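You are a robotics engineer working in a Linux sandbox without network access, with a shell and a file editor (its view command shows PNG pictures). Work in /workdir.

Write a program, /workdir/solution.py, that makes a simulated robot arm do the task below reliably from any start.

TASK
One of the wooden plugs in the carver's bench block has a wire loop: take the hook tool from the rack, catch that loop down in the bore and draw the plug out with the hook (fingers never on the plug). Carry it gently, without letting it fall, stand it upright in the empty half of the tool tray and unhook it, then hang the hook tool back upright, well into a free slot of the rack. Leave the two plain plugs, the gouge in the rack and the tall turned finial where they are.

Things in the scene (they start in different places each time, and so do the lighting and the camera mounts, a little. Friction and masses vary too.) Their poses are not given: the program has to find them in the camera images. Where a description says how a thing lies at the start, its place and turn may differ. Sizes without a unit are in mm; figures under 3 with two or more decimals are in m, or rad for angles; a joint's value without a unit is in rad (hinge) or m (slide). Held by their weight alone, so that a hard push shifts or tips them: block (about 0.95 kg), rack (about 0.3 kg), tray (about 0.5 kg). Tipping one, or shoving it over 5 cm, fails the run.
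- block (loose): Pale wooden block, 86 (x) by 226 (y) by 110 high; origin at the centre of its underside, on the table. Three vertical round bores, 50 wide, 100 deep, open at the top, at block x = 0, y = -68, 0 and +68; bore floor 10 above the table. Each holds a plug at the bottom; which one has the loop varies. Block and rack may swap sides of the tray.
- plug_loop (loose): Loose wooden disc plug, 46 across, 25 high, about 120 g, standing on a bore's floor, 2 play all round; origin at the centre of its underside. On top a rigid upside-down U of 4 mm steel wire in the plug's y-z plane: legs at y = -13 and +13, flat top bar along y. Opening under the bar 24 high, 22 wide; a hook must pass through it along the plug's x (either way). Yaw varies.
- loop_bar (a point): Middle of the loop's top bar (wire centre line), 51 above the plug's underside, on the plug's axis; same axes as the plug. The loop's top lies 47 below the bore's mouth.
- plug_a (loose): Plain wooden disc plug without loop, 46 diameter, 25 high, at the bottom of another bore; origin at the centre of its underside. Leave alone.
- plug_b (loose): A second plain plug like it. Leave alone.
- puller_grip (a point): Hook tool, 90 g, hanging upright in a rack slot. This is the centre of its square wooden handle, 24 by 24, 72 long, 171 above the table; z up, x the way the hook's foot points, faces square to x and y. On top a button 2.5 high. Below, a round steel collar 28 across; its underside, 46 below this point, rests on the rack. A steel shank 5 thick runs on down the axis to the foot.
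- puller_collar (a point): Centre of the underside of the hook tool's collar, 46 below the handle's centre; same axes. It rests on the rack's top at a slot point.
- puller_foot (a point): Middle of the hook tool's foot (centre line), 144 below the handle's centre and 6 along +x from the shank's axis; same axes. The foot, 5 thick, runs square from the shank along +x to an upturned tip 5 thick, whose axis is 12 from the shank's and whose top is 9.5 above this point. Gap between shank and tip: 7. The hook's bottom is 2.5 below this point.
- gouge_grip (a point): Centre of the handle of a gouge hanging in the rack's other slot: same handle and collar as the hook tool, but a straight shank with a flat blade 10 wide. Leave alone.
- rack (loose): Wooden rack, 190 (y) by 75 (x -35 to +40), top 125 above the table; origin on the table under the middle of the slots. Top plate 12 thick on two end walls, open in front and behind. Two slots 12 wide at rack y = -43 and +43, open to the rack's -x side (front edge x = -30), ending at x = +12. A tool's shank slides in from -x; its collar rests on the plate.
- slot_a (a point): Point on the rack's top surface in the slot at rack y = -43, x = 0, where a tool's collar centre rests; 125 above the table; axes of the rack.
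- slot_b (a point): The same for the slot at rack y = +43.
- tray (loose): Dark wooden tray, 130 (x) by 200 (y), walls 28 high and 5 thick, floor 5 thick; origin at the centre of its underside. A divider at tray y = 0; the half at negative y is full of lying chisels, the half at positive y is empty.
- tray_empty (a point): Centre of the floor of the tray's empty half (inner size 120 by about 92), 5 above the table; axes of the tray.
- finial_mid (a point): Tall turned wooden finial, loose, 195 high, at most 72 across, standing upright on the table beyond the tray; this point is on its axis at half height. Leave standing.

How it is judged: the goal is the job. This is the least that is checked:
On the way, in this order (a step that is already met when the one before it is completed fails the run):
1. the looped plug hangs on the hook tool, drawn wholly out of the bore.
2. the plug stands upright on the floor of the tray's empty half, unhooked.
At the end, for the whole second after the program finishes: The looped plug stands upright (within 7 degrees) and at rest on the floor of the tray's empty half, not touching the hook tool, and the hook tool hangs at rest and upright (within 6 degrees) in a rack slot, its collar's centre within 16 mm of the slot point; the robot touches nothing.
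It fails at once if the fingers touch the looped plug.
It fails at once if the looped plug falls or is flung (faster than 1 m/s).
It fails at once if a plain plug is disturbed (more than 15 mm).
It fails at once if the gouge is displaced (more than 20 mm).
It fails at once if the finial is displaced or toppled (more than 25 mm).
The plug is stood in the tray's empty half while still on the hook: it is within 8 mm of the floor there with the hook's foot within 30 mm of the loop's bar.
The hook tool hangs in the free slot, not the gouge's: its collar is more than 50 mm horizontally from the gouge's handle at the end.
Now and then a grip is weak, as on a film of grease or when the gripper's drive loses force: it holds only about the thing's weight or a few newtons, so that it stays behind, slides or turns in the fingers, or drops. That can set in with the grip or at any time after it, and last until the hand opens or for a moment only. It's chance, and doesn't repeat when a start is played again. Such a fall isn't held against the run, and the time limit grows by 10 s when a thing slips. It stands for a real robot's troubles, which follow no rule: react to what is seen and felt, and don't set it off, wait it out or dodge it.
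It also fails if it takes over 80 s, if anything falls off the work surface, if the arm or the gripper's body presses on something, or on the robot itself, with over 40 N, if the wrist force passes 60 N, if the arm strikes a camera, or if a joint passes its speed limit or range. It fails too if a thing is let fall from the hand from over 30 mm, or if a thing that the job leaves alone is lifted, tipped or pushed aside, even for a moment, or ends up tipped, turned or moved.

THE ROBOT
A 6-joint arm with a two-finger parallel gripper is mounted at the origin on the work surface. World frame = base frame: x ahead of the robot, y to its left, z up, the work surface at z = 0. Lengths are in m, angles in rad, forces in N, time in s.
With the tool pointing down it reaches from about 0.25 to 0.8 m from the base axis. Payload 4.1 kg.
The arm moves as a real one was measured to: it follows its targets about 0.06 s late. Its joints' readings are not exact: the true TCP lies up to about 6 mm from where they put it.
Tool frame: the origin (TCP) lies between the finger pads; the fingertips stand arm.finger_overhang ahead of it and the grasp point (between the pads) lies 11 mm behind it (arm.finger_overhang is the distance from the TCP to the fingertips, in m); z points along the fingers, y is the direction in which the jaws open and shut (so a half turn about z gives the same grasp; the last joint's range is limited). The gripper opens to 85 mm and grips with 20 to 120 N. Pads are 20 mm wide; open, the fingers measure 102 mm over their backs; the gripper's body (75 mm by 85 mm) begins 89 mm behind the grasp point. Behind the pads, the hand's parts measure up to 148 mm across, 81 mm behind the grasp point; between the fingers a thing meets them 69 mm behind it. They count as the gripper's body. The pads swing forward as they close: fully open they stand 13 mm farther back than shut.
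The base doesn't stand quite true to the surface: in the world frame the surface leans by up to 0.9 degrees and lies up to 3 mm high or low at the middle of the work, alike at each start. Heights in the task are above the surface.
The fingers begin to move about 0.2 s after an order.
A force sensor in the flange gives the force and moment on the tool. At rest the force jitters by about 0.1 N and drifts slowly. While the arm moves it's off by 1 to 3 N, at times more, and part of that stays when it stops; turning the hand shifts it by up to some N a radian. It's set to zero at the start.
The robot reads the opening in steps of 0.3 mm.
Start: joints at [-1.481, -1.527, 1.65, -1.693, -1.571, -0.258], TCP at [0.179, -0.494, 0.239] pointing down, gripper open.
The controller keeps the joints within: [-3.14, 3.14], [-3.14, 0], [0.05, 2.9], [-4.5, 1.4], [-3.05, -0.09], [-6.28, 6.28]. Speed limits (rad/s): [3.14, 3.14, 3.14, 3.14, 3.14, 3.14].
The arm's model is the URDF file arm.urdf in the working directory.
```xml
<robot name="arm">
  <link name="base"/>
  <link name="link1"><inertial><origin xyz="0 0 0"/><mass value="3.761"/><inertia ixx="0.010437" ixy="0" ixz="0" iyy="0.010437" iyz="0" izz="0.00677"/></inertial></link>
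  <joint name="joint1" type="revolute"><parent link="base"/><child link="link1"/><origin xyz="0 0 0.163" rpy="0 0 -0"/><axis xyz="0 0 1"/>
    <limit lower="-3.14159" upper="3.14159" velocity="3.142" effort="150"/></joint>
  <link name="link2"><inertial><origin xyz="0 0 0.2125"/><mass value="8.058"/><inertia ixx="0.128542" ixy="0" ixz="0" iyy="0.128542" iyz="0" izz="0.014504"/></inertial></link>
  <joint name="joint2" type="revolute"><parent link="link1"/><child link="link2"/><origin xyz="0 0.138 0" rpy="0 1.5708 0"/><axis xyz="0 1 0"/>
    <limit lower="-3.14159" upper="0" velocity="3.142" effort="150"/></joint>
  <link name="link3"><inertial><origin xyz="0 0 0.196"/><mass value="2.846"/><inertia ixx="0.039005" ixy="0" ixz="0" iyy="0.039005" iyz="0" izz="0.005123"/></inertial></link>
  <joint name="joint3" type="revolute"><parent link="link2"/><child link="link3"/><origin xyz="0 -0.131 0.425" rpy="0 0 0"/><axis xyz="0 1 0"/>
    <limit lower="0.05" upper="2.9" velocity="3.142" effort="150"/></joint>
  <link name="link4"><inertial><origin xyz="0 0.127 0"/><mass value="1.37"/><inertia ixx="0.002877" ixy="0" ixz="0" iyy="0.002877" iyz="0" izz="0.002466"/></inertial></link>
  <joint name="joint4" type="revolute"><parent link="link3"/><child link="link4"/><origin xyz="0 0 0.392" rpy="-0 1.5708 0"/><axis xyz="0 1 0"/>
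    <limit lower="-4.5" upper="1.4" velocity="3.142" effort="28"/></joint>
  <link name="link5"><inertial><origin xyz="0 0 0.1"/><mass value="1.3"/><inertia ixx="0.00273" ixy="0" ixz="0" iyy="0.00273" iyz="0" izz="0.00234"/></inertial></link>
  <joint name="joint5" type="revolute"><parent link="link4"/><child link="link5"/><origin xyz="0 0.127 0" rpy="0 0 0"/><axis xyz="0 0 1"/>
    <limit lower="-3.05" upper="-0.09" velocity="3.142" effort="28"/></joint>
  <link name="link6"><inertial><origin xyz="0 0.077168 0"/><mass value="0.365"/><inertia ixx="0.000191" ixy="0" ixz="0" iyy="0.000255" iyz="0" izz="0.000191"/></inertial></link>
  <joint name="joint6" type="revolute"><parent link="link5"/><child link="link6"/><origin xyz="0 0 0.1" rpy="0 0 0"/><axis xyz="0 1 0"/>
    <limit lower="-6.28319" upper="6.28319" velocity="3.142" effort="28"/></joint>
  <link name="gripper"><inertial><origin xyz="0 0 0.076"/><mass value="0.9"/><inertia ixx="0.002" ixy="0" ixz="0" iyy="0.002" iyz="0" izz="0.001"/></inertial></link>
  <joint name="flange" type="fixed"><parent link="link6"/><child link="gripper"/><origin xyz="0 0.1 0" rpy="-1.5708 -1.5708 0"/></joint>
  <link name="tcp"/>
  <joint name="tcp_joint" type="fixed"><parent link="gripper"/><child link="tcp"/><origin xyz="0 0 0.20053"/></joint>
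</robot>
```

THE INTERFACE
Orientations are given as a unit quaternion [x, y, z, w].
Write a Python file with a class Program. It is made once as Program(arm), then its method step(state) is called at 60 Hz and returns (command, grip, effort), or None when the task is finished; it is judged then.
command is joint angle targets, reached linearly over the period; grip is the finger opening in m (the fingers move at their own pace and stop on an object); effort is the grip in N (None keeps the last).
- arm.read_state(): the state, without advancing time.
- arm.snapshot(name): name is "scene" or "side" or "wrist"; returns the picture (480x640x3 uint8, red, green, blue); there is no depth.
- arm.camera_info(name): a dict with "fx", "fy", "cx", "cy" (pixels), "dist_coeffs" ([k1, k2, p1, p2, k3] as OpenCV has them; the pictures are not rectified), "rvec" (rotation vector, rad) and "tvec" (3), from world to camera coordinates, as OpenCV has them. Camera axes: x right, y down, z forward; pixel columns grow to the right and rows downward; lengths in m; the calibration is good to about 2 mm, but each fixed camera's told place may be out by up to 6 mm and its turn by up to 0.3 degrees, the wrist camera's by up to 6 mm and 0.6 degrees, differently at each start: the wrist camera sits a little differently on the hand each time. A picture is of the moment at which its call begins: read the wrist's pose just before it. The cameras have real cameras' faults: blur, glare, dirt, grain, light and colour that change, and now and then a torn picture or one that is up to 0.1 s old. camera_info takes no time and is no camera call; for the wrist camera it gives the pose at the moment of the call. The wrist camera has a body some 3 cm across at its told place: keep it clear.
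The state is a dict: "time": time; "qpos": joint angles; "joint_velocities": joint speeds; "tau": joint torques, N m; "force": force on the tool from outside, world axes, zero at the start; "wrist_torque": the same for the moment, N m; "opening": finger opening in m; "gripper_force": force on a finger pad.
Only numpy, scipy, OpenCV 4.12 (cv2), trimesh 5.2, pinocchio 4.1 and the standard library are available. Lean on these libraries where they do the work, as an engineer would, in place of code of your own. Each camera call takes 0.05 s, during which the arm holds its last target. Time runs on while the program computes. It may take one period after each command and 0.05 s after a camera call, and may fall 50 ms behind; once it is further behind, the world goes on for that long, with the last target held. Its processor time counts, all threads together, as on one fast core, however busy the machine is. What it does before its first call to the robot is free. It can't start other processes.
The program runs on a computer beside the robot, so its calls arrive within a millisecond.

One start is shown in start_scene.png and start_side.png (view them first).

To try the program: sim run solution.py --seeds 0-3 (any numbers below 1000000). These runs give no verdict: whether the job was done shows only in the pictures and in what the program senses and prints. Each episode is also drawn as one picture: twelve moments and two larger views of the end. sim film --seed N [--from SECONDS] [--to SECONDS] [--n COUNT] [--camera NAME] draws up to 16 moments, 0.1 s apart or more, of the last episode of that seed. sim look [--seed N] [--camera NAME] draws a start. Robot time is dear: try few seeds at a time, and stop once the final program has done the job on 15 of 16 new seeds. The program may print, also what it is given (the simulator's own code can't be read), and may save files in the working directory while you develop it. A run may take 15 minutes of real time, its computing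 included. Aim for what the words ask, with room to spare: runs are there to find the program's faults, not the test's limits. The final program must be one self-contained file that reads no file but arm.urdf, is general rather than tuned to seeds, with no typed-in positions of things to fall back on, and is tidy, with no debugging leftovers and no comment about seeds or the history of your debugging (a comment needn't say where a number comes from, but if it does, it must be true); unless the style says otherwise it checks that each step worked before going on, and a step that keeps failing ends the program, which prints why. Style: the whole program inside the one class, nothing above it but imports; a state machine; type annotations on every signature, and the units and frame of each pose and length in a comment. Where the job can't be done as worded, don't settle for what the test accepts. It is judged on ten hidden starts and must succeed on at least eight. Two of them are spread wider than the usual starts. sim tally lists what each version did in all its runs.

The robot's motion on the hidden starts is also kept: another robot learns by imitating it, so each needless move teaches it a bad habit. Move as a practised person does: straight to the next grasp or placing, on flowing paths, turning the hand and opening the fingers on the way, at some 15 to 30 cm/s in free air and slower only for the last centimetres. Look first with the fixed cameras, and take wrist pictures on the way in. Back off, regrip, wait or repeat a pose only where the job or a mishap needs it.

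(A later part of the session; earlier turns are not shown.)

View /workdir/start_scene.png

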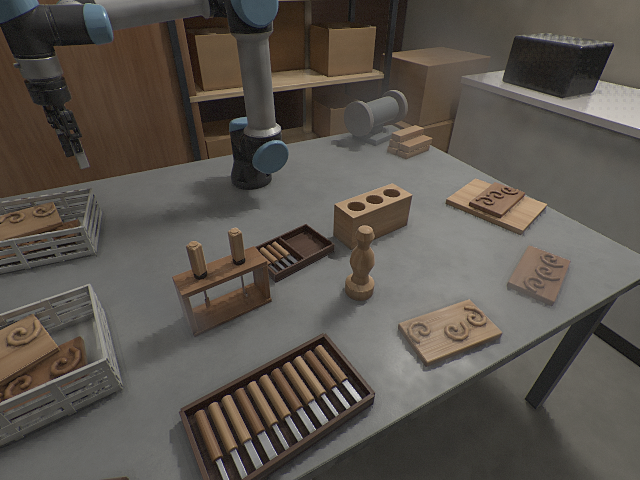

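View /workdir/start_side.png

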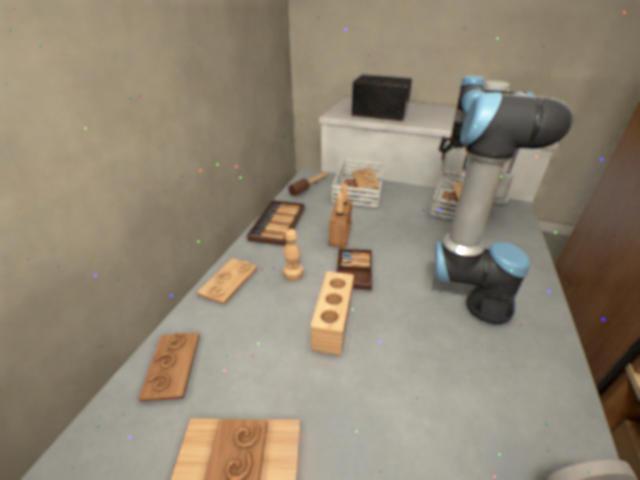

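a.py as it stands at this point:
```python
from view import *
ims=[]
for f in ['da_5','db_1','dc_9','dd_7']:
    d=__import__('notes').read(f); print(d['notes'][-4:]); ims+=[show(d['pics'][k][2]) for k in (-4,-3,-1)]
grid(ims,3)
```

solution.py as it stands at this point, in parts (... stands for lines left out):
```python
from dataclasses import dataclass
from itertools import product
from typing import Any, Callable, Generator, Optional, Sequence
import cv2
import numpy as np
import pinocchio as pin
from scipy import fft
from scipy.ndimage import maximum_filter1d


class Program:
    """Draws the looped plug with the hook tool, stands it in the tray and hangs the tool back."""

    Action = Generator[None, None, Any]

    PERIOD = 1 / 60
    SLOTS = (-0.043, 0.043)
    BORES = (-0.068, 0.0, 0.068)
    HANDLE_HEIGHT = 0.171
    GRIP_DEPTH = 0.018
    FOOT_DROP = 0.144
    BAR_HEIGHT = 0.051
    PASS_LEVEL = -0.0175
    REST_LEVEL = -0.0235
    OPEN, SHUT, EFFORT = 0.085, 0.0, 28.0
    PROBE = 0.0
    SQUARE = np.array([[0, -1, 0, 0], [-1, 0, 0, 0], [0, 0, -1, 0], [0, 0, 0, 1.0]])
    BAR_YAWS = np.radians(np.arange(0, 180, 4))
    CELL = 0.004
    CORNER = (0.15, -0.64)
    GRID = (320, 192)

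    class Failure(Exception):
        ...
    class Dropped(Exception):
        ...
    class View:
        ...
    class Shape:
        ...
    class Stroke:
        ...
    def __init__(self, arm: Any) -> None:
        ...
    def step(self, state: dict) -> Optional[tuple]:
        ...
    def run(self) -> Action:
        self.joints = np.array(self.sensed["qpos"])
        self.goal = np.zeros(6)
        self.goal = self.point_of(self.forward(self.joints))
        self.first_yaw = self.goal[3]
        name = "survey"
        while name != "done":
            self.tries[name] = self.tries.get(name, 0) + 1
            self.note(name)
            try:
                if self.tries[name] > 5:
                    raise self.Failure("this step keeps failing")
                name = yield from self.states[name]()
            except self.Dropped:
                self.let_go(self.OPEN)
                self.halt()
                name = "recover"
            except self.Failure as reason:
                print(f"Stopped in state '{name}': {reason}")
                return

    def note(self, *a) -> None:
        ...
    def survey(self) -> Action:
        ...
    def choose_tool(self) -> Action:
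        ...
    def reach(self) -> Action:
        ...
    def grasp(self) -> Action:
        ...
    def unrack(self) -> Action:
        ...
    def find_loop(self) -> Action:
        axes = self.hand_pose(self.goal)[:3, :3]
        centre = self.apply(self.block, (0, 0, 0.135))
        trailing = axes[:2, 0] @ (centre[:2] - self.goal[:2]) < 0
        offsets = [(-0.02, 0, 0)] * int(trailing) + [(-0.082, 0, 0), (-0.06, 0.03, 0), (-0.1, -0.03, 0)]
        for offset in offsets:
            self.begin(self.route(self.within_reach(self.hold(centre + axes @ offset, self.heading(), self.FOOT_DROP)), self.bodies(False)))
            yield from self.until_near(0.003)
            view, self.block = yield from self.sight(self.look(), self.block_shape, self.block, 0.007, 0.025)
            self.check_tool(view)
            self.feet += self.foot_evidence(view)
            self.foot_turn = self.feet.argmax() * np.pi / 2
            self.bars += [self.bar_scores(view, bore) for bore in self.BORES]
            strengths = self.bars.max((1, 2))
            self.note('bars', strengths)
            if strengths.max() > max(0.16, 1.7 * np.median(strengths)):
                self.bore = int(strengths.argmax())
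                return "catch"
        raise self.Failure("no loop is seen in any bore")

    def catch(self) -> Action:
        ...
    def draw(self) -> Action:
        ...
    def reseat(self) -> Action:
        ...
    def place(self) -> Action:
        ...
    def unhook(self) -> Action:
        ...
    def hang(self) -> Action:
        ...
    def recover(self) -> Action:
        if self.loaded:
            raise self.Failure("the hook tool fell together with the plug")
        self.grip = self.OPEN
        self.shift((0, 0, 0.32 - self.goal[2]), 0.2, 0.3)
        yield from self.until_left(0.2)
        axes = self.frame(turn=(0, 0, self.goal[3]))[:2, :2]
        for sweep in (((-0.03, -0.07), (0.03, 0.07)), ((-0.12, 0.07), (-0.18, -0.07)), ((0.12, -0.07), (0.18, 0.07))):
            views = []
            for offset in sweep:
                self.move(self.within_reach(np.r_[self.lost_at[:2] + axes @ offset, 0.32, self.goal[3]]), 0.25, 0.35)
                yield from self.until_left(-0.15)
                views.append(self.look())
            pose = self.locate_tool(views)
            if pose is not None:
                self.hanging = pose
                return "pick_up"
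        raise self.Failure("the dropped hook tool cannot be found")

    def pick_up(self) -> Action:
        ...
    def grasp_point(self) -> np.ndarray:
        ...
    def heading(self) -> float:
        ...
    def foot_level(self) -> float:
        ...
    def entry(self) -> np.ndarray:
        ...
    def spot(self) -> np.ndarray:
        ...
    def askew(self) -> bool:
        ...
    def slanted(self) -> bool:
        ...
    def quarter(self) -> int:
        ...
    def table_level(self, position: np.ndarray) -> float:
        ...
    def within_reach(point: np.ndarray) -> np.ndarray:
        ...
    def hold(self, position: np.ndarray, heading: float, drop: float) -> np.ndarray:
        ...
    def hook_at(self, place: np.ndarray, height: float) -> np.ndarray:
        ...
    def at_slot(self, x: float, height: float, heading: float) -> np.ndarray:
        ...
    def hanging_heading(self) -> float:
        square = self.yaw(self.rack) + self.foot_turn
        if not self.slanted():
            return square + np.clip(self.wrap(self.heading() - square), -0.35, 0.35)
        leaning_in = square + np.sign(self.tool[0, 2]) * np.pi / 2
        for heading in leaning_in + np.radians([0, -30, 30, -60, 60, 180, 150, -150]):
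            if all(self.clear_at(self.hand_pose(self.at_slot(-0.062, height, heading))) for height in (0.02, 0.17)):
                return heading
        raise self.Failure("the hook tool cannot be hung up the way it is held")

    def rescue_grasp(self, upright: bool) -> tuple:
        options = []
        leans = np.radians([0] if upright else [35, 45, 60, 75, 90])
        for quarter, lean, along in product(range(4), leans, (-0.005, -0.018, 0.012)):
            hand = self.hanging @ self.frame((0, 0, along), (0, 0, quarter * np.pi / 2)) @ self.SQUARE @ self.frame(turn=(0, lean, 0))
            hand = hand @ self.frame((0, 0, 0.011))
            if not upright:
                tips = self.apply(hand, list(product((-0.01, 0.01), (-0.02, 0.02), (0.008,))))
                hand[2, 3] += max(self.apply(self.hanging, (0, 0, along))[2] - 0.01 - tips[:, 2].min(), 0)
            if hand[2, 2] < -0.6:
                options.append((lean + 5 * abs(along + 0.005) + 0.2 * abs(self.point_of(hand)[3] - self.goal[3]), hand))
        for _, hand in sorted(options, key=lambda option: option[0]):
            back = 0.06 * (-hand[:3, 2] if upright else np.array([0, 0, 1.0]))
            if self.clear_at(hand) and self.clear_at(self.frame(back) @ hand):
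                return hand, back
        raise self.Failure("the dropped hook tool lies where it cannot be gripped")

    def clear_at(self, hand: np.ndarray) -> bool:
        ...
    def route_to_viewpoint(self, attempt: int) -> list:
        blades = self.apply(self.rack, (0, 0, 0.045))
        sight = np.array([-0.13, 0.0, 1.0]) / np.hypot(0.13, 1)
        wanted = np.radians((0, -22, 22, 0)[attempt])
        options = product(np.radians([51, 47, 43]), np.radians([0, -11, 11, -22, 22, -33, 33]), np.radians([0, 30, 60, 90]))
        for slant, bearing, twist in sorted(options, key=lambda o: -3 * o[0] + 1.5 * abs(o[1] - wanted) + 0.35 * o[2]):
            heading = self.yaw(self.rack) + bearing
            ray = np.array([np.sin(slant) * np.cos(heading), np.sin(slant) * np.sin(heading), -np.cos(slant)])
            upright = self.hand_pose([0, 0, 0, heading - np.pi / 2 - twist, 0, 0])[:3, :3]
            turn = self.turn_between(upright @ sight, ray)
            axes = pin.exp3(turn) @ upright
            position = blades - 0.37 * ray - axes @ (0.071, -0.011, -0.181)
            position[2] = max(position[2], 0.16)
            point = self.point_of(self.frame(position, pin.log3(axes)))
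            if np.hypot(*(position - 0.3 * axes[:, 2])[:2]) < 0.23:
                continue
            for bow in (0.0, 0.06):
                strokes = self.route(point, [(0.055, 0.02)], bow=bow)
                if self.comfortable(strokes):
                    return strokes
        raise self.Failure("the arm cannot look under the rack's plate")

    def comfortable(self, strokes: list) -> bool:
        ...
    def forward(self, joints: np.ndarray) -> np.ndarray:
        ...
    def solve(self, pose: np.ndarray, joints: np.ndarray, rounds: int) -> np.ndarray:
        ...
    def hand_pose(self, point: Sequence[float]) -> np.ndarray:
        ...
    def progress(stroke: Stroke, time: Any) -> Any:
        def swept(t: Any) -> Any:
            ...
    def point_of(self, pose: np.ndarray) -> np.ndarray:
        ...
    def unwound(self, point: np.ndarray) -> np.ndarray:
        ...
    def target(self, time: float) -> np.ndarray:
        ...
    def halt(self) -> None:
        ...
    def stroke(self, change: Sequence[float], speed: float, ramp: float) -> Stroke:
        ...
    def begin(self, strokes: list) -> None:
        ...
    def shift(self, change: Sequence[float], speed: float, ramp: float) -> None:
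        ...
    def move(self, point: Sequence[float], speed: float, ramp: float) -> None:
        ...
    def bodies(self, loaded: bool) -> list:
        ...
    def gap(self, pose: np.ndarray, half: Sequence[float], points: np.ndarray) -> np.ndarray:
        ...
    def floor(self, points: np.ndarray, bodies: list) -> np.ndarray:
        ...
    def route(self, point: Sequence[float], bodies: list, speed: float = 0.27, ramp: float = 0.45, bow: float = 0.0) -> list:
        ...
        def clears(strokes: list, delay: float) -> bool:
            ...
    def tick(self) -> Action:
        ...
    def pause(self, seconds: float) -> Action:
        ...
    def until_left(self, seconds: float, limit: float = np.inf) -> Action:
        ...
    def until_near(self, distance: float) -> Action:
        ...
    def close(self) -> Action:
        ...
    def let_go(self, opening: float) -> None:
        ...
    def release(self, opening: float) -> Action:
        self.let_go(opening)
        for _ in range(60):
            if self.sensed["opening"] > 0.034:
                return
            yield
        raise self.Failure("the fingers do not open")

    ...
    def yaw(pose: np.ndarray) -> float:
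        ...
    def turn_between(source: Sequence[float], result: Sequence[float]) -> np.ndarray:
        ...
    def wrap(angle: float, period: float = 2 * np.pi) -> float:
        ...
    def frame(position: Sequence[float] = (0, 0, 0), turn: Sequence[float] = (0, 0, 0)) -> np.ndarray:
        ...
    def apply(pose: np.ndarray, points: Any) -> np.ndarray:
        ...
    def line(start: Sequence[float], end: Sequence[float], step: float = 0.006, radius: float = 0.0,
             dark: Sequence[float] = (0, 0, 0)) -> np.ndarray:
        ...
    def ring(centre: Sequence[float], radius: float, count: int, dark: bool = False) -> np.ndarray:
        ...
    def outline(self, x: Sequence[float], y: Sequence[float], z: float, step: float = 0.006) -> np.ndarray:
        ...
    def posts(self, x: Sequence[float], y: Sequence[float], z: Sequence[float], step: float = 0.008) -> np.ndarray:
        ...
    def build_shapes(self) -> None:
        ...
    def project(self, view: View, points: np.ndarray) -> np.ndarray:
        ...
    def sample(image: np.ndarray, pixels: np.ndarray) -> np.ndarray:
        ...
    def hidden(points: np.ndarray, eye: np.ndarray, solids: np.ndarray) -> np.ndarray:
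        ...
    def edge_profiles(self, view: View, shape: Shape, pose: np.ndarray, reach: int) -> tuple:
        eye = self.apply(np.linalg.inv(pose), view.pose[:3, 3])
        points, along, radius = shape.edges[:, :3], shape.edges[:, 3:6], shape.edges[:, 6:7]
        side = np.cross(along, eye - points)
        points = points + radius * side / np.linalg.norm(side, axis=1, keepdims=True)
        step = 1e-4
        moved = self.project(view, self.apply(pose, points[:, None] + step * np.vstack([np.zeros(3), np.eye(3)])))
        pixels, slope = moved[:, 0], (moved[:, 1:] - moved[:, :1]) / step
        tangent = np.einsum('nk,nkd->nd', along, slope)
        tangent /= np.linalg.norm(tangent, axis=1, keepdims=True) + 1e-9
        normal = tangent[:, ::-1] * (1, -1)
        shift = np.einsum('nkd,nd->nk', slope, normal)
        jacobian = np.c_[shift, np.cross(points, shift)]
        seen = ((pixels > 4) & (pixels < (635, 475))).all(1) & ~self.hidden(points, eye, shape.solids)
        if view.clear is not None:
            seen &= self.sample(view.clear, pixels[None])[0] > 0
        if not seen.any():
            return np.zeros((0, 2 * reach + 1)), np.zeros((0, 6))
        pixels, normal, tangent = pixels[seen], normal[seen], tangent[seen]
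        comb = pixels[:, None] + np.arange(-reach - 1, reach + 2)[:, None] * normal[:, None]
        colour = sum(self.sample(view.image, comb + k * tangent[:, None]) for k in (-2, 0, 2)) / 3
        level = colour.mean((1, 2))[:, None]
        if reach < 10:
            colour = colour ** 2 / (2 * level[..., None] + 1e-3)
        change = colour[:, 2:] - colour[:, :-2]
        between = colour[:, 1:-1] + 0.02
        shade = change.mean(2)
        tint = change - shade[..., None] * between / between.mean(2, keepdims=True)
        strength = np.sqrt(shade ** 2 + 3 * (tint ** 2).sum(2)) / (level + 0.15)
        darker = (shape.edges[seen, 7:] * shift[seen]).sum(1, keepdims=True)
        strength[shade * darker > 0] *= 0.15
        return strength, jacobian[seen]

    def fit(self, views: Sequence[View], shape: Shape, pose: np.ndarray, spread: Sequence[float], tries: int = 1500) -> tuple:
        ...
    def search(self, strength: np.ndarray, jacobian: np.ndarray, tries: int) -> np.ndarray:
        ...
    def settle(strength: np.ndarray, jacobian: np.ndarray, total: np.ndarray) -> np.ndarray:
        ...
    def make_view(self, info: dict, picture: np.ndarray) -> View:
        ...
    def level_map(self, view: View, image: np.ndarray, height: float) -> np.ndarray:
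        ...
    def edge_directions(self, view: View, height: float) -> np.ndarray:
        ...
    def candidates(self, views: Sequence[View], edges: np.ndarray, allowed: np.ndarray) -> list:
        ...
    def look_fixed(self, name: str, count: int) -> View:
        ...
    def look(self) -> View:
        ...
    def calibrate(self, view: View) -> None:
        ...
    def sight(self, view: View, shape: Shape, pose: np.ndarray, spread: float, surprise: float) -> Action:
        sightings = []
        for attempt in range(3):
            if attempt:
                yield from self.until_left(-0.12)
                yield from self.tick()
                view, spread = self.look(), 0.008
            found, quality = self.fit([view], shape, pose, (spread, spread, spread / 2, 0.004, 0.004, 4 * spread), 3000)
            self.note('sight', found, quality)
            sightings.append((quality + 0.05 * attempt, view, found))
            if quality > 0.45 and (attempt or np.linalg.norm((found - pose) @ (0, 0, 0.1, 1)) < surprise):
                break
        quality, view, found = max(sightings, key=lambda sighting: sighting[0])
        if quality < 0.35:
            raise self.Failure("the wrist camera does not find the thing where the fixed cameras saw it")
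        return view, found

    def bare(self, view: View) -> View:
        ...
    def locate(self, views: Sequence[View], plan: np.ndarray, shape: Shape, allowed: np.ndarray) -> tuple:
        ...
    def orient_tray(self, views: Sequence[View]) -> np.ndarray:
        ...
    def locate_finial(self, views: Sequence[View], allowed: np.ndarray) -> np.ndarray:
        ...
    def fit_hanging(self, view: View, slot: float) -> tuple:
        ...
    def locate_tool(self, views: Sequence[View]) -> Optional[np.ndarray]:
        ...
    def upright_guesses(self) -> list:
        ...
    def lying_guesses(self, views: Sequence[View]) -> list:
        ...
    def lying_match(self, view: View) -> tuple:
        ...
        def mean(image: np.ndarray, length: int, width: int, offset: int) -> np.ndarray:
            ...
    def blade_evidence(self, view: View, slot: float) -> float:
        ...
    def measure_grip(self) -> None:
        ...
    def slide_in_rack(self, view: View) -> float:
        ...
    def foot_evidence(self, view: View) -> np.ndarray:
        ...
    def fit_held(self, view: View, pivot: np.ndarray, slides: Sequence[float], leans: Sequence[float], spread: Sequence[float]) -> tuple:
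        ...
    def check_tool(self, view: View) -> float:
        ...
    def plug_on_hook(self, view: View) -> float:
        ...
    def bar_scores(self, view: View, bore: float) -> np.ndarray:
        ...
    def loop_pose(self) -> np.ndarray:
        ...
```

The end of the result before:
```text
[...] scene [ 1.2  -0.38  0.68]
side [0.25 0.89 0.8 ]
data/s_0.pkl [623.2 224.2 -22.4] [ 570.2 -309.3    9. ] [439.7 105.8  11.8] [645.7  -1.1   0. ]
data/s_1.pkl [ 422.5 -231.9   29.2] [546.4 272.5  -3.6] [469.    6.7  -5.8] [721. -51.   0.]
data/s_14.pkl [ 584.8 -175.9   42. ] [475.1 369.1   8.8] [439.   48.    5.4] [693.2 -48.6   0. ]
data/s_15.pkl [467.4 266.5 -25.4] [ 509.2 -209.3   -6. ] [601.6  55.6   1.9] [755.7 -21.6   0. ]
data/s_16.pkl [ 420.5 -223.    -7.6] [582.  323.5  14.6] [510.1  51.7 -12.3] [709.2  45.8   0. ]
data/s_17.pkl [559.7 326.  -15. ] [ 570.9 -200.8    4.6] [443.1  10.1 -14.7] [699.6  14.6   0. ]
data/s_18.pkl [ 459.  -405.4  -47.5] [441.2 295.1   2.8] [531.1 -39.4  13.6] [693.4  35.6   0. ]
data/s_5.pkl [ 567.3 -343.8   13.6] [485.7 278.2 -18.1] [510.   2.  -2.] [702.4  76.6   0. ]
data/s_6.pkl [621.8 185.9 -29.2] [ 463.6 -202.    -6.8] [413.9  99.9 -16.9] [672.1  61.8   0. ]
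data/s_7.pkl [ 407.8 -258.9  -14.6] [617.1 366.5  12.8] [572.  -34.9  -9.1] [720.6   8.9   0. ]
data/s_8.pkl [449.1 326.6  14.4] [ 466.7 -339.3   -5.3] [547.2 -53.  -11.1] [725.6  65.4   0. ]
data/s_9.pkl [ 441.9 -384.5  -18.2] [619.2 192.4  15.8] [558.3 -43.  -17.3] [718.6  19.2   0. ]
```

```bash
cd /workdir && cat > part1.txt <<'E'
from collections import Counter
from dataclasses import dataclass, replace
from enum import Enum, auto
from itertools import product
from operator import itemgetter
from typing import Any, Generator, Optional, Sequence

import cv2
import numpy as np
import pinocchio as pin
from scipy import fft
from scipy.ndimage import maximum_filter1d


class Program:
    """Draws the looped plug with the hook tool, stands it in the tray and hangs the tool back.

    A state machine: each state is a generator that yields once a control period and returns the next state.
        SURVEY, CHOOSE_TOOL, REACH, GRASP, UNRACK, FIND_LOOP, CATCH, DRAW, PLACE, UNHOOK, HANG, DONE
    RESEAT grips a tool that has slid in the fingers afresh; RECOVER and PICK_UP fetch a dropped one.

    Units are m, rad, s and N throughout; image coordinates are in px. The frames:
        world   the arm's base, z up; poses and positions are in this frame unless another is named
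        hand    the TCP, z along the fingers, y along the jaws' travel, the wrist camera on the +x side
        tool    the centre of the hook tool's handle, z up the handle, x and y square to its faces
        loop    the middle of the loop's top bar, z up, x through the opening the way the hook goes in
        block, rack, tray   the centre of the underside, z up, y along the long side
    A pose is a 4x4 matrix. A point is a hand pose in the world frame written as
    (x, y, z in m; yaw, tilt about x, tilt about y in rad), the fingers pointing down at zero tilt.
    """

    Action = Generator[None, None, Any]
    Fit = tuple[np.ndarray, float]  # a pose, and how well the pictures bear it out (0 to 1)
    Body = tuple[float, float]  # something the hand carries along: radius about the TCP, depth below it (m)

    PERIOD = 1 / 60  # s
    MAX_TRIES = 5  # entries into any one state
    MAX_JOINT_SPEED = 2.0  # rad/s
    OPEN, SHUT = 0.085, 0.0  # finger openings, m
    EFFORT = 28.0  # N

    SLOTS = (-0.043, 0.043)  # m, y in the rack frame
    RACK_TOP = 0.125  # m, z in the rack frame
    HANDLE_HEIGHT = 0.171  # m, z of a hanging tool's origin in the rack frame
    BORES = (-0.068, 0.0, 0.068)  # m, y in the block frame
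    BLOCK_TOP, BORE_FLOOR = 0.11, 0.01  # m, z in the block frame
    BLOCK_HALF, RACK_HALF, TRAY_HALF = (0.043, 0.113), (0.04, 0.095), (0.065, 0.1)  # m, half sizes along own x and y
    BAR_HEIGHT = 0.051  # m, of the loop's bar above the plug's underside
    GRIP_DEPTH, COLLAR_DROP, FOOT_DROP = 0.018, 0.046, 0.144  # m, of TCP, collar and foot down the tool frame's z
    PADS = -0.011  # m, z of the grasp point in the hand frame
    HOVER_LEVEL = 0.063  # m, z of the hook's foot in the loop frame: just above the bore's mouth
    PASS_LEVEL = -0.0175  # likewise: where it fits through the loop
    REST_LEVEL = -0.0235  # likewise: standing on the plug
    SEAT = -0.0052  # m, x of the shank in the loop frame when the bar lies over the hook's gap
    SQUARE = np.array([[0, -1, 0, 0], [-1, 0, 0, 0], [0, 0, -1, 0], [0, 0, 0, 1.0]])  # tool axes in the hand frame

    BAR_YAWS = np.radians(np.arange(0, 180, 4))  # rad, turns of the loop that are tried, block frame
    CORNER, CELL, GRID = (0.15, -0.64), 0.004, (320, 192)  # map of the arm's reach: world x, y (m), m, rows x columns

    class State(Enum):
        SURVEY = auto()
        CHOOSE_TOOL = auto()
        REACH = auto()
        GRASP = auto()
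        UNRACK = auto()
        FIND_LOOP = auto()
        CATCH = auto()
        DRAW = auto()
        PLACE = auto()
        UNHOOK = auto()
        HANG = auto()
        RESEAT = auto()
        RECOVER = auto()
        PICK_UP = auto()
        DONE = auto()

    class Failure(Exception):
        """The job cannot go on; the message says why."""

    class Dropped(Exception):
        """The hook tool has left the fingers."""

    @dataclass
    class View:
        """A picture and the camera that took it."""
        image: np.ndarray  # RGB, scaled to a median of 1
        pose: np.ndarray  # of the camera, world frame
        matrix: np.ndarray  # intrinsics, px
        distortion: np.ndarray
        hand: Optional[np.ndarray] = None  # pose of the hand at the time, world frame (wrist camera only)
        clear: Optional[np.ndarray] = None  # 0 where the hand or the held tool blocks the view

    @dataclass
    class Shape:
        """The edges of a thing, in m in its own frame.

        A row of edges is: position (3), unit direction (3), signed radius if it is the outline of a rod (1),
        direction to the darker side if that is known (3).
        """
        edges: np.ndarray
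        solids: np.ndarray  # boxes that hide edges, each as the (low, high) of x, y and z

    @dataclass
    class Stroke:
        """A smooth change of the hand's point. Strokes that overlap in time add up to a flowing path."""
        change: np.ndarray  # m and rad, as in a point
        start: float  # s on the motion clock
        cruise: float  # s the change would take at full speed
        ramp: float  # s to reach that speed, and to stop

        @property
        def end(self) -> float:
            return self.start + self.cruise + self.ramp

    def __init__(self, arm: Any) -> None:
        self.arm = arm
        self.model = pin.buildModelFromUrdf("arm.urdf")
        self.data = self.model.createData()
        self.tcp = self.model.getFrameId("tcp")
        self.joint_range = np.array([self.model.lowerPositionLimit + 0.2, self.model.upperPositionLimit - 0.2])  # rad
        self.random = np.random.default_rng(0)
        row, column = np.indices(self.GRID)
        self.cells = np.dstack([column, row]) * self.CELL + self.CORNER  # world x, y of each map cell, m
        self.build_furniture_shapes()
        self.build_small_shapes()

        self.sensed: dict = {}  # the robot's latest state
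        self.joints = np.zeros(6)  # latest command, rad
        self.grip = self.OPEN  # commanded opening, m
        self.clock = 0.0  # motion clock, s; it runs slow while a joint would go too fast
        self.strokes: list = []
        self.goal = np.zeros(6)  # the point at which the strokes end
        self.first_yaw = 0.0  # of the hand at the start, rad, world frame

        self.mount = np.eye(4)  # correction to the wrist camera's told pose, hand frame
        self.mount_quality = 0.0
        self.block = self.rack = self.tray = self.finial = None  # poses, world frame, set by SURVEY
        self.loop = None  # pose of the loop frame, world frame
        self.loose_tool = None  # pose of the tool while it is not held, world frame
        self.lost_at = None  # TCP when the tool last left the fingers, m, world frame
        self.tool = np.eye(4)  # pose of the held tool, hand frame
        self.slot: Optional[float] = None  # the hook tool's slot, m, y in the rack frame
        self.bore: Optional[int] = None  # index of the looped plug's bore
        self.deeper = 0.0  # m by which the hook goes lower after a miss
        self.blades = np.zeros(2)  # evidence of the gouge's blade, by slot
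        self.bars = np.zeros((3, len(self.BAR_YAWS), 17))  # evidence of the loop's bar, by bore, turn and offset
        self.feet = np.zeros(4)  # evidence of the way the foot points, by quarter turn from the tool frame's x
        self.quarter = 0  # the quarter turn that is acted on
        self.foot_direction = np.zeros(3)  # of the loose tool, world frame; the shorter, the less sure
        self.holding = self.loaded = self.placed = False  # tool in the hand, plug on the hook, plug put down

        self.state = self.State.SURVEY
        self.tries: Counter = Counter()
        self.machine = self.run()

    def step(self, state: dict) -> Optional[tuple[np.ndarray, float, float]]:
        """Runs the machine for one period; returns joint targets (rad), opening (m) and grip (N), None at the end."""
        self.sensed = state
        try:
            next(self.machine)
        except StopIteration:
            return None
        joints = self.solve(self.hand_pose(self.target(self.clock + self.PERIOD)), self.joints, 2)
        excess = max(1.0, abs(joints - self.joints).max() / (self.MAX_JOINT_SPEED * self.PERIOD))
        self.joints = self.joints + (joints - self.joints) / excess
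        self.clock += self.PERIOD / excess
        self.strokes = [stroke for stroke in self.strokes if stroke.end > self.clock - 0.5]
        return self.joints, self.grip, self.EFFORT

    def run(self) -> Action:
        """Goes from state to state until the job is done or cannot go on."""
        self.joints = np.array(self.sensed["qpos"])
        self.halt()
        self.first_yaw = self.goal[3]
        while self.state is not self.State.DONE:
            self.tries[self.state] += 1
            try:
                if self.tries[self.state] > self.MAX_TRIES:
                    raise self.Failure("this step keeps failing")
                self.state = yield from getattr(self, self.state.name.lower())()
            except self.Dropped:
                print(f"The hook tool dropped in {self.state.name}.")
                self.let_go(self.OPEN)
                self.halt()
                self.state = self.State.RECOVER
            except self.Failure as reason:
                print(f"Stopped in {self.state.name}: {reason}.")
                return
        print("Finished: the hook tool is back in its slot.")

    def retry(self, state: State, reason: str) -> State:
        """Reports a check that failed and hands on the state that puts it right."""
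        print(f"{self.state.name}: {reason}; on to {state.name}.")
        return state

    # ---- States. Lengths are in m, speeds in m/s, times in s and force limits in N. ----

    def survey(self) -> Action:
        """Finds block, rack, tray and finial with the fixed cameras."""
        self.calibrate(self.look())
        views = [self.look_fixed("scene", 2), self.look_fixed("side", 1)]
        reachable = abs(np.linalg.norm(self.cells, axis=2) - 0.57) < 0.28
        self.block, block_quality = self.locate(views, self.block_plan, self.block_shape, reachable)
        self.rack, rack_quality = self.locate(views, self.rack_plan, self.full_rack_shape, reachable)
        free = np.minimum(self.gap(self.block, self.BLOCK_HALF, self.cells),
                          self.gap(self.rack, self.RACK_HALF, self.cells)) > 0.02
        between = np.linalg.norm(self.cells - (self.block + self.rack)[:2, 3] / 2, axis=2) < 0.25
        self.tray, tray_quality = self.locate(views, self.tray_plan, self.tray_shape, free & between)
        if min(block_quality, rack_quality, tray_quality) < 0.4 or self.mount_quality < 0.3:
            yield from self.pause(0.2)
            return self.retry(self.State.SURVEY, "block, rack, tray or fingers are not clearly seen")
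        self.tray = self.orient_tray(views)
        self.finial = self.locate_finial(views, free & (np.linalg.norm(self.cells - self.tray[:2, 3], axis=2) < 0.4))
        return self.State.CHOOSE_TOOL

    def choose_tool(self) -> Action:
        """Looks under the rack's plate on the way in, as only their lower ends tell hook and gouge apart."""
        attempt = self.tries[self.state] - 1
        self.begin(self.route_to_viewpoint(attempt))
        yield from self.until_left(-0.05)
        view = self.look()
        self.calibrate(view)
        view, self.rack = yield from self.sight(view, self.rack_shape, self.rack, 0.007, 0.025)
        self.blades += [self.blade_evidence(view, slot) for slot in self.SLOTS]
        if np.ptp(self.blades) < (0.0015 if attempt < 3 else 0.0004):
            return self.retry(self.State.CHOOSE_TOOL, "hook and gouge cannot be told apart from here")
        self.slot = self.SLOTS[self.blades.argmin()]
        self.loose_tool, self.foot_direction = self.hanging_pose(), self.rack[:3, 0]
        return self.State.REACH

    def reach(self) -> Action:
        """Comes over the hook tool's handle and measures where it hangs and how it is turned."""
        self.grip = self.OPEN
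        self.begin(self.route(self.grasp_point() + (0, 0, 0.072, 0), [(0.055, 0.0)]))
        yield from self.until_near(0.002)
        level = self.rack[2, 3]
        view, self.rack = yield from self.sight(self.look(), self.rack_shape, self.rack, 0.002, 0.007)
        # Height is poorly seen from above, so the rack is slid along the line of sight to the mean of both looks.
        line_of_sight = self.apply(self.rack, (0, self.slot, self.RACK_TOP)) - view.pose[:3, 3]
        agreed = level + np.clip(self.rack[2, 3] - level, -0.0025, 0.0025) / 2
        self.rack[:3, 3] += line_of_sight * (agreed - self.rack[2, 3]) / line_of_sight[2]
        self.loose_tool, quality = self.fit_hanging(view)
        if quality < 0.25:
            self.loose_tool = self.hanging_pose()
            return self.retry(self.State.REACH if self.lost_at is None else self.State.RECOVER,
                              "the hook tool is not seen in its slot")
        return self.State.DONE if self.placed else self.State.GRASP

    def grasp(self) -> Action:
        """Goes down over the handle, narrowing the fingers on the way, and grips it by two faces."""
        point = self.grasp_point()
        self.move([point[0], point[1], self.goal[2], point[3]], 0.1, 0.25)
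        self.shift((0, 0, point[2] - self.goal[2]), 0.14, 0.35)
        self.grip = 0.048
        bumped = yield from self.until_left(0.25, 8.0)
        if not bumped and (yield from self.close()):
            return self.State.UNRACK
        self.grip = self.OPEN
        yield from self.pause(0.35)
        self.shift((0, 0, point[2] + 0.072 - self.goal[2]), 0.15, 0.3)
        yield from self.until_left(0.1)
        return self.retry(self.State.REACH, "the fingers did not close on the handle's faces")

    def unrack(self) -> Action:
        """Lifts the collar off the plate, checks that the tool came along, and slides it out of the slot."""
        self.measure_grip()
        self.shift((0, 0, 0.015), 0.07, 0.2)
        yield from self.until_left(0.03)
        slid = self.slide_in_rack(self.look())
        if slid > 0.004:
            self.shift((0, 0, min(slid - 0.015, 0)), 0.05, 0.15)
            yield from self.until_left(0.15)
            yield from self.release(0.048)
            self.loose_tool[2, 3] = self.hanging_pose()[2, 3]
            return self.retry(self.State.GRASP, "the tool slid in the fingers")
        self.shift(-0.06 * self.rack[:3, 0] + (0, 0, 0.028), 0.15, 0.3)
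        yield from self.until_left(0.25)
        return self.State.HANG if self.placed else self.State.FIND_LOOP

    def find_loop(self) -> Action:
        """Carries the tool to the block and looks down the bores for the loop."""
        axes = self.hand_pose(self.goal)[:3, :3]
        centre = self.apply(self.block, (0, 0, 0.135))
        # Places of the foot from the block's centre along the hand's axes; the first suits a camera that comes last.
        trailing = axes[:2, 0] @ (centre[:2] - self.goal[:2]) < 0
        for offset in [(-0.02, 0, 0)] * int(trailing) + [(-0.082, 0, 0), (-0.06, 0.03, 0), (-0.1, -0.03, 0)]:
            point = self.hold(centre + axes @ offset, self.heading(), self.FOOT_DROP)
            self.begin(self.route(self.within_reach(point), self.bodies()))
            yield from self.until_near(0.003)
            view, self.block = yield from self.sight(self.look(), self.block_shape, self.block, 0.007, 0.025)
            self.check_tool(view)
            self.feet += self.foot_evidence(view)
            self.quarter = int(self.feet.argmax())
            self.bars += [self.bar_scores(view, bore) for bore in self.BORES]
            strengths = self.bars.max((1, 2))
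            if strengths.max() > max(0.16, 1.7 * np.median(strengths)):
                self.bore = int(strengths.argmax())
                return self.State.CATCH
        if not self.tries[self.State.UNHOOK]:
            raise self.Failure("no loop is seen in any bore")
        self.placed = True
        return self.retry(self.State.HANG, "the plug has left its bore but was not seen standing in the tray")

    def catch(self) -> Action:
        """Lowers the hook between the loop and the bore's wall and passes its foot under the bar."""
        self.loop = self.loop_pose()
        self.move(self.hook_at(self.entry(), self.HOVER_LEVEL), 0.2, 0.35)
        yield from self.until_left(-0.08)
        view, self.block = yield from self.sight(self.look(), self.block_shape, self.block, 0.003, 0.008)
        self.check_tool(view)
        # The bar could pass for a foot pointing sideways, so only the two ways across it count here.
        evidence = self.foot_evidence(view)
        for quarter in {self.quarter, (self.quarter + 2) % 4} - {1}:
            self.feet[quarter] += np.clip(4 * (evidence[quarter] - 0.28), -1, 1)
        if self.quarter != self.feet.argmax():
            self.quarter = int(self.feet.argmax())
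            return self.retry(self.State.CATCH, "the hook's foot points another way")
        self.bars[self.bore] += self.bar_scores(view, self.BORES[self.bore])
        self.loop = self.loop_pose() @ self.frame((0, 0, -self.deeper))
        entry = self.entry()
        self.move(self.hook_at(entry, self.HOVER_LEVEL), 0.05, 0.15)
        yield from self.until_left(0.17)
        self.move(self.hook_at(entry, -0.006), 0.1, 0.3)
        bumped = yield from self.until_left(0.3, 6.0)
        if not bumped:
            self.move(self.hook_at(entry, self.PASS_LEVEL), 0.035, 0.2)
            bumped = yield from self.until_left(0.05, 6.0)
        if bumped:
            level = self.apply(np.linalg.inv(self.loop), self.foot())[2]
            if level > -0.008:
                self.move(self.hook_at(entry, self.HOVER_LEVEL), 0.1, 0.25)
                yield from self.until_left(0.1)
                return self.retry(self.State.CATCH, "the hook met something on the way down")
            # It has touched the plug's top, which tells how high the loop really is.
            self.loop = self.loop @ self.frame((0, 0, level - self.REST_LEVEL))
            self.move(self.hook_at(self.entry(), self.PASS_LEVEL), 0.04, 0.12)
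            yield from self.until_left(0.05)
        self.move(self.hook_at(self.seat(), self.PASS_LEVEL), 0.04, 0.2)
        yield from self.until_left(0.06, 6.0)
        if self.tool[2, 3] + self.GRIP_DEPTH > 0.007:
            return self.retry(self.State.RESEAT, "the tool slid in the fingers on the way")
        return self.State.DRAW

    def draw(self) -> Action:
        """Takes the plug's weight, checks that the grip holds, and draws the plug out along the bore."""
        self.shift(0.032 * self.block[:3, 2], 0.05, 0.2)
        jammed = yield from self.until_left(0.05, 7.0)
        if not jammed:
            if self.check_tool(self.look()) > 0.005:
                return self.retry(self.State.RESEAT, "the tool slid in the fingers")
            x, y, _ = self.apply(np.linalg.inv(self.loop) @ self.block, (0, self.BORES[self.bore], self.BLOCK_TOP))
            self.move(self.hook_at(self.loop @ self.frame((x - 0.006, y, 0)), 0.116), 0.13, 0.35)
            jammed = yield from self.until_left(0.12, 7.0)
        if jammed:
            self.move(self.hook_at(self.seat(), self.PASS_LEVEL), 0.04, 0.2)
            yield from self.until_left(0.05, 6.0)
            return self.retry(self.State.DRAW, "the plug sticks in the bore")
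        view = self.look()
        self.check_tool(view)
        bars = self.bars[self.bore]
        still_there = self.bar_scores(view, self.BORES[self.bore]).flat[bars.argmax()] > max(0.28 * bars.max(), 0.12)
        if still_there and self.plug_on_hook(view) < 0.55:
            self.deeper += 0.003
            bars *= 0.2 / bars.max()  # the hook may have turned the plug, so old evidence counts for little
            return self.retry(self.State.CATCH, "the hook came up empty")
        self.loaded = True
        return self.State.PLACE

    def place(self) -> Action:
        """Carries the plug to the tray's empty half and lowers it until it stands and the hook is slack."""
        level = self.table_level(self.tray[:3, 3])
        self.tray[2, 3] = level
        self.begin(self.route(self.hook_at(self.spot(), 0.036), self.bodies(), 0.21, 0.6))
        yield from self.until_near(0.004)
        view, self.tray = yield from self.sight(self.look(), self.tray_shape, self.tray, 0.007, 0.03)
        self.tray[2, 3] = level + np.clip(self.tray[2, 3] - level, -0.002, 0.002)
        self.check_tool(view)
        self.loop = self.spot() @ self.frame((0.006, 0, 0))
        self.move(self.hook_at(self.spot(), 0.004), 0.09, 0.35)
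        bumped = yield from self.until_left(0.33, 8.0)
        if not bumped:
            self.move(self.hook_at(self.spot(), self.PASS_LEVEL), 0.035, 0.25)
            bumped = yield from self.until_left(0.08, 6.0)
        if bumped:
            self.shift((0, 0, 0.005), 0.04, 0.12)
            yield from self.until_left(0.05)
        return self.State.UNHOOK

    def unhook(self) -> Action:
        """Backs the foot out of the loop, rises, and checks that the plug stayed standing."""
        self.loaded, self.placed = False, True
        self.shift(-0.021 * self.loop[:3, 0], 0.06, 0.2)
        yield from self.until_left(0.1)
        self.shift((0, 0, 0.035), 0.12, 0.25)
        yield from self.until_left(0.1)
        view = self.look()
        self.check_tool(view)
        _, standing = self.fit([view], self.plug_shape, self.loop, (0.005, 0.005, 0, 0, 0, 0), 600)
        if self.plug_on_hook(view) > max(standing + 0.05, 0.4):
            self.loaded, self.placed = True, False
            return self.retry(self.State.PLACE, "the plug is still on the hook")
        if standing < 0.3:
            self.placed = False
            self.bars[:] = 0
            return self.retry(self.State.FIND_LOOP, "the plug is not seen in the tray")
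        return self.State.HANG

    def hang(self) -> Action:
        """Slides the shank into its slot, sets the collar down, lets go and checks that the tool hangs."""
        heading, slanted = self.hanging_heading(), self.lean() > 0.5
        self.begin(self.route(self.before_slot(heading), self.bodies()))
        yield from self.until_near(0.002)
        view = self.look()
        if not slanted:
            self.check_tool(view)
        if self.tries[self.state] > 1 or self.askew():
            rack, quality = self.fit([view], self.rack_shape, self.rack, (0.003, 0.003, 0.001, 0, 0, 0.01), 600)
            self.rack = rack if quality > 0.4 else self.rack
        self.move(self.before_slot(heading), 0.08, 0.15)
        yield from self.until_left(0.15)
        # A tool picked off the table sits less exactly in the hand: it goes in higher and is set down by feel.
        high, low, speed = (0.014, -0.012, 0.015) if slanted else (0.008, 0.0015, 0.03)
        self.move(self.collar_at(0, high, heading), 0.1, 0.3)
        if (yield from self.until_left(0.22, 6.0)):
            self.move(self.before_slot(heading), 0.1, 0.25)
            yield from self.until_left(0)
            return self.retry(self.State.HANG, "the tool met the rack")
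        self.move(self.collar_at(0, low, heading), speed, 0.15)
        yield from self.until_left(0.12, 5.0)
        yield from self.release(0.06)
        self.shift(-0.072 * self.hand_pose(self.goal)[:3, 2], 0.2, 0.3)
        if slanted or not self.placed:
            yield from self.until_left(0.2)
            self.loose_tool = self.hanging_pose()
            return self.State.REACH
        yield from self.until_left(-0.03)
        self.loose_tool, quality = self.fit_hanging(self.look())
        if quality < 0.28:
            return self.retry(self.State.REACH, "the hook tool is not clearly seen in its slot")
        return self.State.DONE

    def reseat(self) -> Action:
        """Stands the hook on the plug, down in the loop, and takes a fresh grip at the proper depth."""
        self.move(self.hook_at(self.seat(), self.REST_LEVEL), 0.03, 0.15)
        yield from self.until_left(0, 5.0)
        self.let_go(0.04)
        yield from self.pause(0.12)
        self.shift((0, 0, -self.GRIP_DEPTH - self.tool[2, 3]), 0.2, 0.12)
        yield from self.pause(0.03)
        if not (yield from self.close()):
            raise self.Dropped
        foot = self.apply(self.tool, (0, 0, -self.FOOT_DROP))
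        self.tool, _ = self.fit_held(self.look(), foot, [0], np.linspace(-0.12, 0.12, 9), (0.001, 0.02, 0))
        self.move(self.hook_at(self.seat(), self.PASS_LEVEL), 0.03, 0.15)
        yield from self.until_left(0.05, 6.0)
        return self.State.DRAW

    def recover(self) -> Action:
        """Looks for the dropped tool from pairs of places above where it was lost."""
        if self.loaded:
            raise self.Failure("the hook tool fell together with the plug")
        self.grip = self.OPEN
        self.shift((0, 0, 0.32 - self.goal[2]), 0.2, 0.3)
        yield from self.until_left(0.2)
        axes = self.frame(turn=(0, 0, self.goal[3]))[:2, :2]
        for pair in (((-0.02, -0.07), (0.04, 0.07)), ((-0.12, 0.07), (-0.18, -0.07)), ((0.12, -0.07), (0.18, 0.07))):
            views = []
            for offset in pair:
                self.move(self.within_reach(np.r_[self.lost_at[:2] + axes @ offset, 0.32, self.goal[3]]), 0.25, 0.35)
                yield from self.until_left(-0.15)
                views.append(self.look())
            pose = self.locate_tool(views)
            if pose is not None:
                self.loose_tool = pose
                in_slot = np.linalg.norm((pose - self.hanging_pose())[:3, 3]) < 0.006
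                return self.State.REACH if in_slot else self.State.PICK_UP
        raise self.Failure("the dropped hook tool cannot be found")

    def pick_up(self) -> Action:
        """Grips the dropped tool. One that lies is hung up, to be taken squarely; one that leans is straightened."""
        upright = self.loose_tool[2, 2] > 0.7
        self.foot_direction = self.foot_direction * (0.3 if upright else 0)
        grasp, back = self.rescue_grasp(upright)
        self.grip = 0.06
        above = self.unwound(self.point_of(self.frame(back) @ grasp))
        self.begin(self.route(above, [(0.055, 0.0) if upright else (0.3, 0.05)], 0.2))
        if (yield from self.until_left(-0.1, 15.0)):
            return self.retry(self.State.RECOVER, "the hand met something")
        pose, quality = self.fit([self.look()], self.tool_shape, self.loose_tool, [0.003] * 3 + [0.02] * 3, 2000)
        if quality > 0.4:
            grasp, self.loose_tool = pose @ np.linalg.inv(self.loose_tool) @ grasp, pose
        self.grip = 0.046
        self.move(self.point_of(grasp), 0.06, 0.25)
        if (yield from self.until_left(0.05, 6.0)):
            self.shift(0.03 * back, 0.05, 0.1)
        if not (yield from self.close()):
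            self.grip = 0.05
            yield from self.pause(0.4)
            self.shift(back, 0.1, 0.25)
            yield from self.until_left(0)
            return self.retry(self.State.RECOVER, "the fingers did not close on the handle's faces")
        if not upright:
            self.shift(back, 0.1, 0.3)
            yield from self.until_left(0.3)
            self.begin(self.route(self.unwound(self.before_slot(self.hanging_heading())), [(0.17, 0.16)], 0.2))
            yield from self.until_left(0.1)
            return self.State.HANG
        if self.gap(self.block, self.BLOCK_HALF, self.foot()[:2]) > 0:
            return self.State.UNRACK
        self.measure_grip()
        self.move(self.hold(self.foot() + (0, 0, 0.007), self.heading(), self.FOOT_DROP), 0.08, 0.3)
        yield from self.until_left(0, 8.0)
        if self.bore is not None and np.linalg.norm((self.foot() - self.loop[:3, 3])[:2]) < 0.03:
            return self.State.DRAW
        self.shift((0, 0, self.block[2, 3] + 0.135 - self.foot()[2]), 0.1, 0.3)
        yield from self.until_left(0.1, 7.0)
        return self.State.FIND_LOOP

    # ---- Where things are and where the hand must go. Lengths are in m, angles in rad. ----

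    def hanging_pose(self, x: float = 0.0, yaw: float = 0.0) -> np.ndarray:
        """World pose of a tool that hangs in the hook tool's slot at this x and yaw of the rack frame."""
        return self.rack @ self.frame((x, self.slot, self.HANDLE_HEIGHT), (0, 0, yaw))

    def grasp_point(self) -> np.ndarray:
        """World x, y, z and yaw of the hand on the hanging tool, with the foot where the wrist camera will see it."""
        turn = self.wrap(self.yaw(self.loose_tool) - self.yaw(self.rack) - 0.09, np.pi / 2) + 0.09
        position = self.apply(self.loose_tool, (0, 0, -self.GRIP_DEPTH))
        return self.unwound(np.r_[position, self.yaw(self.rack) + turn - np.pi / 2])

    def foot_turn(self) -> float:
        """Turn from the tool frame's x to the way the foot points."""
        return self.quarter * np.pi / 2

    def heading(self) -> float:
        """World yaw of the way the held tool's foot points."""
        return self.yaw(self.hand_pose(self.goal) @ self.tool) + self.foot_turn()

    def foot(self) -> np.ndarray:
        """World position of the lower end of the held tool's shank."""
        return self.apply(self.forward(self.sensed["qpos"]) @ self.tool, (0, 0, -self.FOOT_DROP))

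    def lean(self) -> float:
        """Angle between the held tool's axis and the fingers."""
        return float(np.arccos(np.clip(-self.tool[2, 2], -1, 1)))

    def askew(self) -> bool:
        """Whether the hand must tilt to keep the tool upright."""
        return self.lean() > 0.04

    def entry(self) -> np.ndarray:
        """The loop frame moved to where the shank goes down: the hook midway between the loop and the bore's wall."""
        x, y, _ = self.apply(np.linalg.inv(self.loop) @ self.block, (0, self.BORES[self.bore], 0.085))
        return self.loop @ self.frame(((x - 0.0225 - 0.0165) / 2, y, 0))

    def seat(self) -> np.ndarray:
        """The loop frame moved to where the shank is once the hook is in the loop."""
        return self.loop @ self.frame((self.SEAT, 0, 0))

    def spot(self) -> np.ndarray:
        """World pose of the shank, at the bar's height, when the hooked plug stands in the tray's empty half."""
        middle = self.apply(self.tray, (0, 0.049, 0.005 + self.BAR_HEIGHT))
        return self.frame(middle, (0, 0, self.heading())) @ self.frame((-0.003, 0, 0))

    def table_level(self, position: np.ndarray) -> float:
        """World z of the surface near a world position, from the heights at which rack and block stand."""
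        span = self.block[:3, 3] - self.rack[:3, 3]
        return self.rack[2, 3] + span[2] * (position[:2] - self.rack[:2, 3]) @ span[:2] / (span[:2] @ span[:2])

    @staticmethod
    def within_reach(point: np.ndarray) -> np.ndarray:
        """The point moved radially to where the arm reaches it, hand down, with the elbow still bent."""
        farthest = np.hypot(np.sqrt(0.79 ** 2 - (point[2] + 0.137) ** 2) + 0.1, 0.134)
        radius = np.linalg.norm(point[:2])
        return np.r_[point[:2] * np.clip(radius, 0.3, farthest) / radius, point[2:]]

    def hold(self, position: np.ndarray, heading: float, drop: float) -> np.ndarray:
        """The point that holds the tool upright with the place `drop` down its axis at a world position."""
        axes = self.tool if self.askew() else self.SQUARE
        hand = self.frame(turn=(0, 0, heading - self.foot_turn())) @ np.linalg.inv(axes)
        hand[:3, 3] = position - hand[:3, :3] @ self.apply(self.tool, (0, 0, -drop))
        return self.point_of(hand)

    def hook_at(self, place: np.ndarray, height: float) -> np.ndarray:
        """The point that puts the shank's end this high above a world pose, the foot along that pose's x."""
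        return self.hold(self.apply(place, (0, 0, height)), self.yaw(place), self.FOOT_DROP)

    def collar_at(self, x: float, height: float, heading: float) -> np.ndarray:
        """The point that puts the collar at this x of the rack frame, in line with the slot, this high above it."""
        return self.hold(self.apply(self.rack, (x, self.slot, self.RACK_TOP + height)), heading, self.COLLAR_DROP)

    def before_slot(self, heading: float) -> np.ndarray:
        """The point in front of the slot from which the tool slides in."""
        return self.collar_at(-0.062, 0.043, heading)

    def hanging_heading(self) -> float:
        """World yaw of the foot for hanging the tool: one that keeps the hand clear of the gouge."""
        square = self.yaw(self.rack) + self.foot_turn()
        if self.lean() < 0.5:
            return square + np.clip(self.wrap(self.heading() - square), -0.35, 0.35)
        for heading in square + np.sign(self.tool[0, 2]) * np.pi / 2 + np.radians([0, -30, 30, -60, 60, 180]):
            if all(self.clear_at(self.hand_pose(self.collar_at(-0.062, z, heading))) for z in (0.02, 0.17)):
                return heading
        raise self.Failure("the hook tool cannot be hung up the way it is held")

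    def rescue_grasp(self, upright: bool) -> tuple[np.ndarray, np.ndarray]:
        """World pose of the hand on the dropped tool, and the world offset from which it comes in."""
        options = []
        leans = np.radians([0] if upright else [35, 45, 60, 75, 90])
        for quarter, lean, along in product(range(4), leans, (-0.005, -0.018, 0.012)):
            place = self.loose_tool @ self.frame((0, 0, along), (0, 0, quarter * np.pi / 2))
            hand = place @ self.SQUARE @ self.frame(turn=(0, lean, 0)) @ self.frame((0, 0, -self.PADS))
            if not upright:  # the fingertips stay above whatever the handle lies on
                tips = self.apply(hand, list(product((-0.01, 0.01), (-0.02, 0.02), (0.008,))))
                hand[2, 3] += max(place[2, 3] - 0.01 - tips[:, 2].min(), 0)
            if hand[2, 2] < -0.6:
                turn = abs(self.point_of(hand)[3] - self.goal[3])
                options.append((lean + 5 * abs(along + 0.005) + 0.2 * turn, hand))
        for _, hand in sorted(options, key=itemgetter(0)):
            back = 0.06 * (-hand[:3, 2] if upright else np.array([0, 0, 1.0]))
            if self.clear_at(hand) and self.clear_at(self.frame(back) @ hand):
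                return hand, back
        raise self.Failure("the dropped hook tool lies where it cannot be gripped")

    def clear_at(self, hand: np.ndarray) -> bool:
        """Whether the arm reaches a world pose with its wrist, camera and fingers clear of everything."""
        joints = self.solve(hand, self.joints, 40)
        if self.joint_margin(joints) < 0.1 or not np.allclose(self.forward(joints), hand, atol=1e-3):
            return False
        wrist = np.array([self.data.oMi[k].translation for k in (4, 5, 6)])
        outline = ((0.015, 0.05, -0.05), (0.02, 0.07, -0.09), (0.04, 0.04, -0.1), (0.04, 0.04, -0.2))  # hand frame
        corners = [(x * a, y * b, z) for a, b in product((-1, 1), repeat=2) for x, y, z in outline]
        body = self.apply(hand, corners + [(0.09, -0.01, -0.17)])  # the last is the camera
        tips = self.apply(hand, list(product((-0.01, 0.01), (-0.03, 0.03), (0.0,))))
        parts = ((wrist, (0.07, 0.07)), (body, (0.0, -0.005)), (tips, (-0.006, -0.06)))
        return bool(np.linalg.norm(wrist[:, :2], axis=1).min() > 0.22 and body[:, 2].min() > 0.01
                    and all((part[:, 2] > self.floor(part[:, :2], [size])).all() for part, size in parts))

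    def route_to_viewpoint(self, attempt: int) -> list:
        """Strokes to a place in front of the rack from which the wrist camera sees the tools' lower ends."""
        ends = self.apply(self.rack, (0, 0, 0.045))
        eye, gaze = (0.071, -0.011, -0.181), np.array([-0.13, 0, 1]) / np.hypot(0.13, 1)  # of the camera, hand frame
        wanted = np.radians((0, -22, 22)[attempt % 3])
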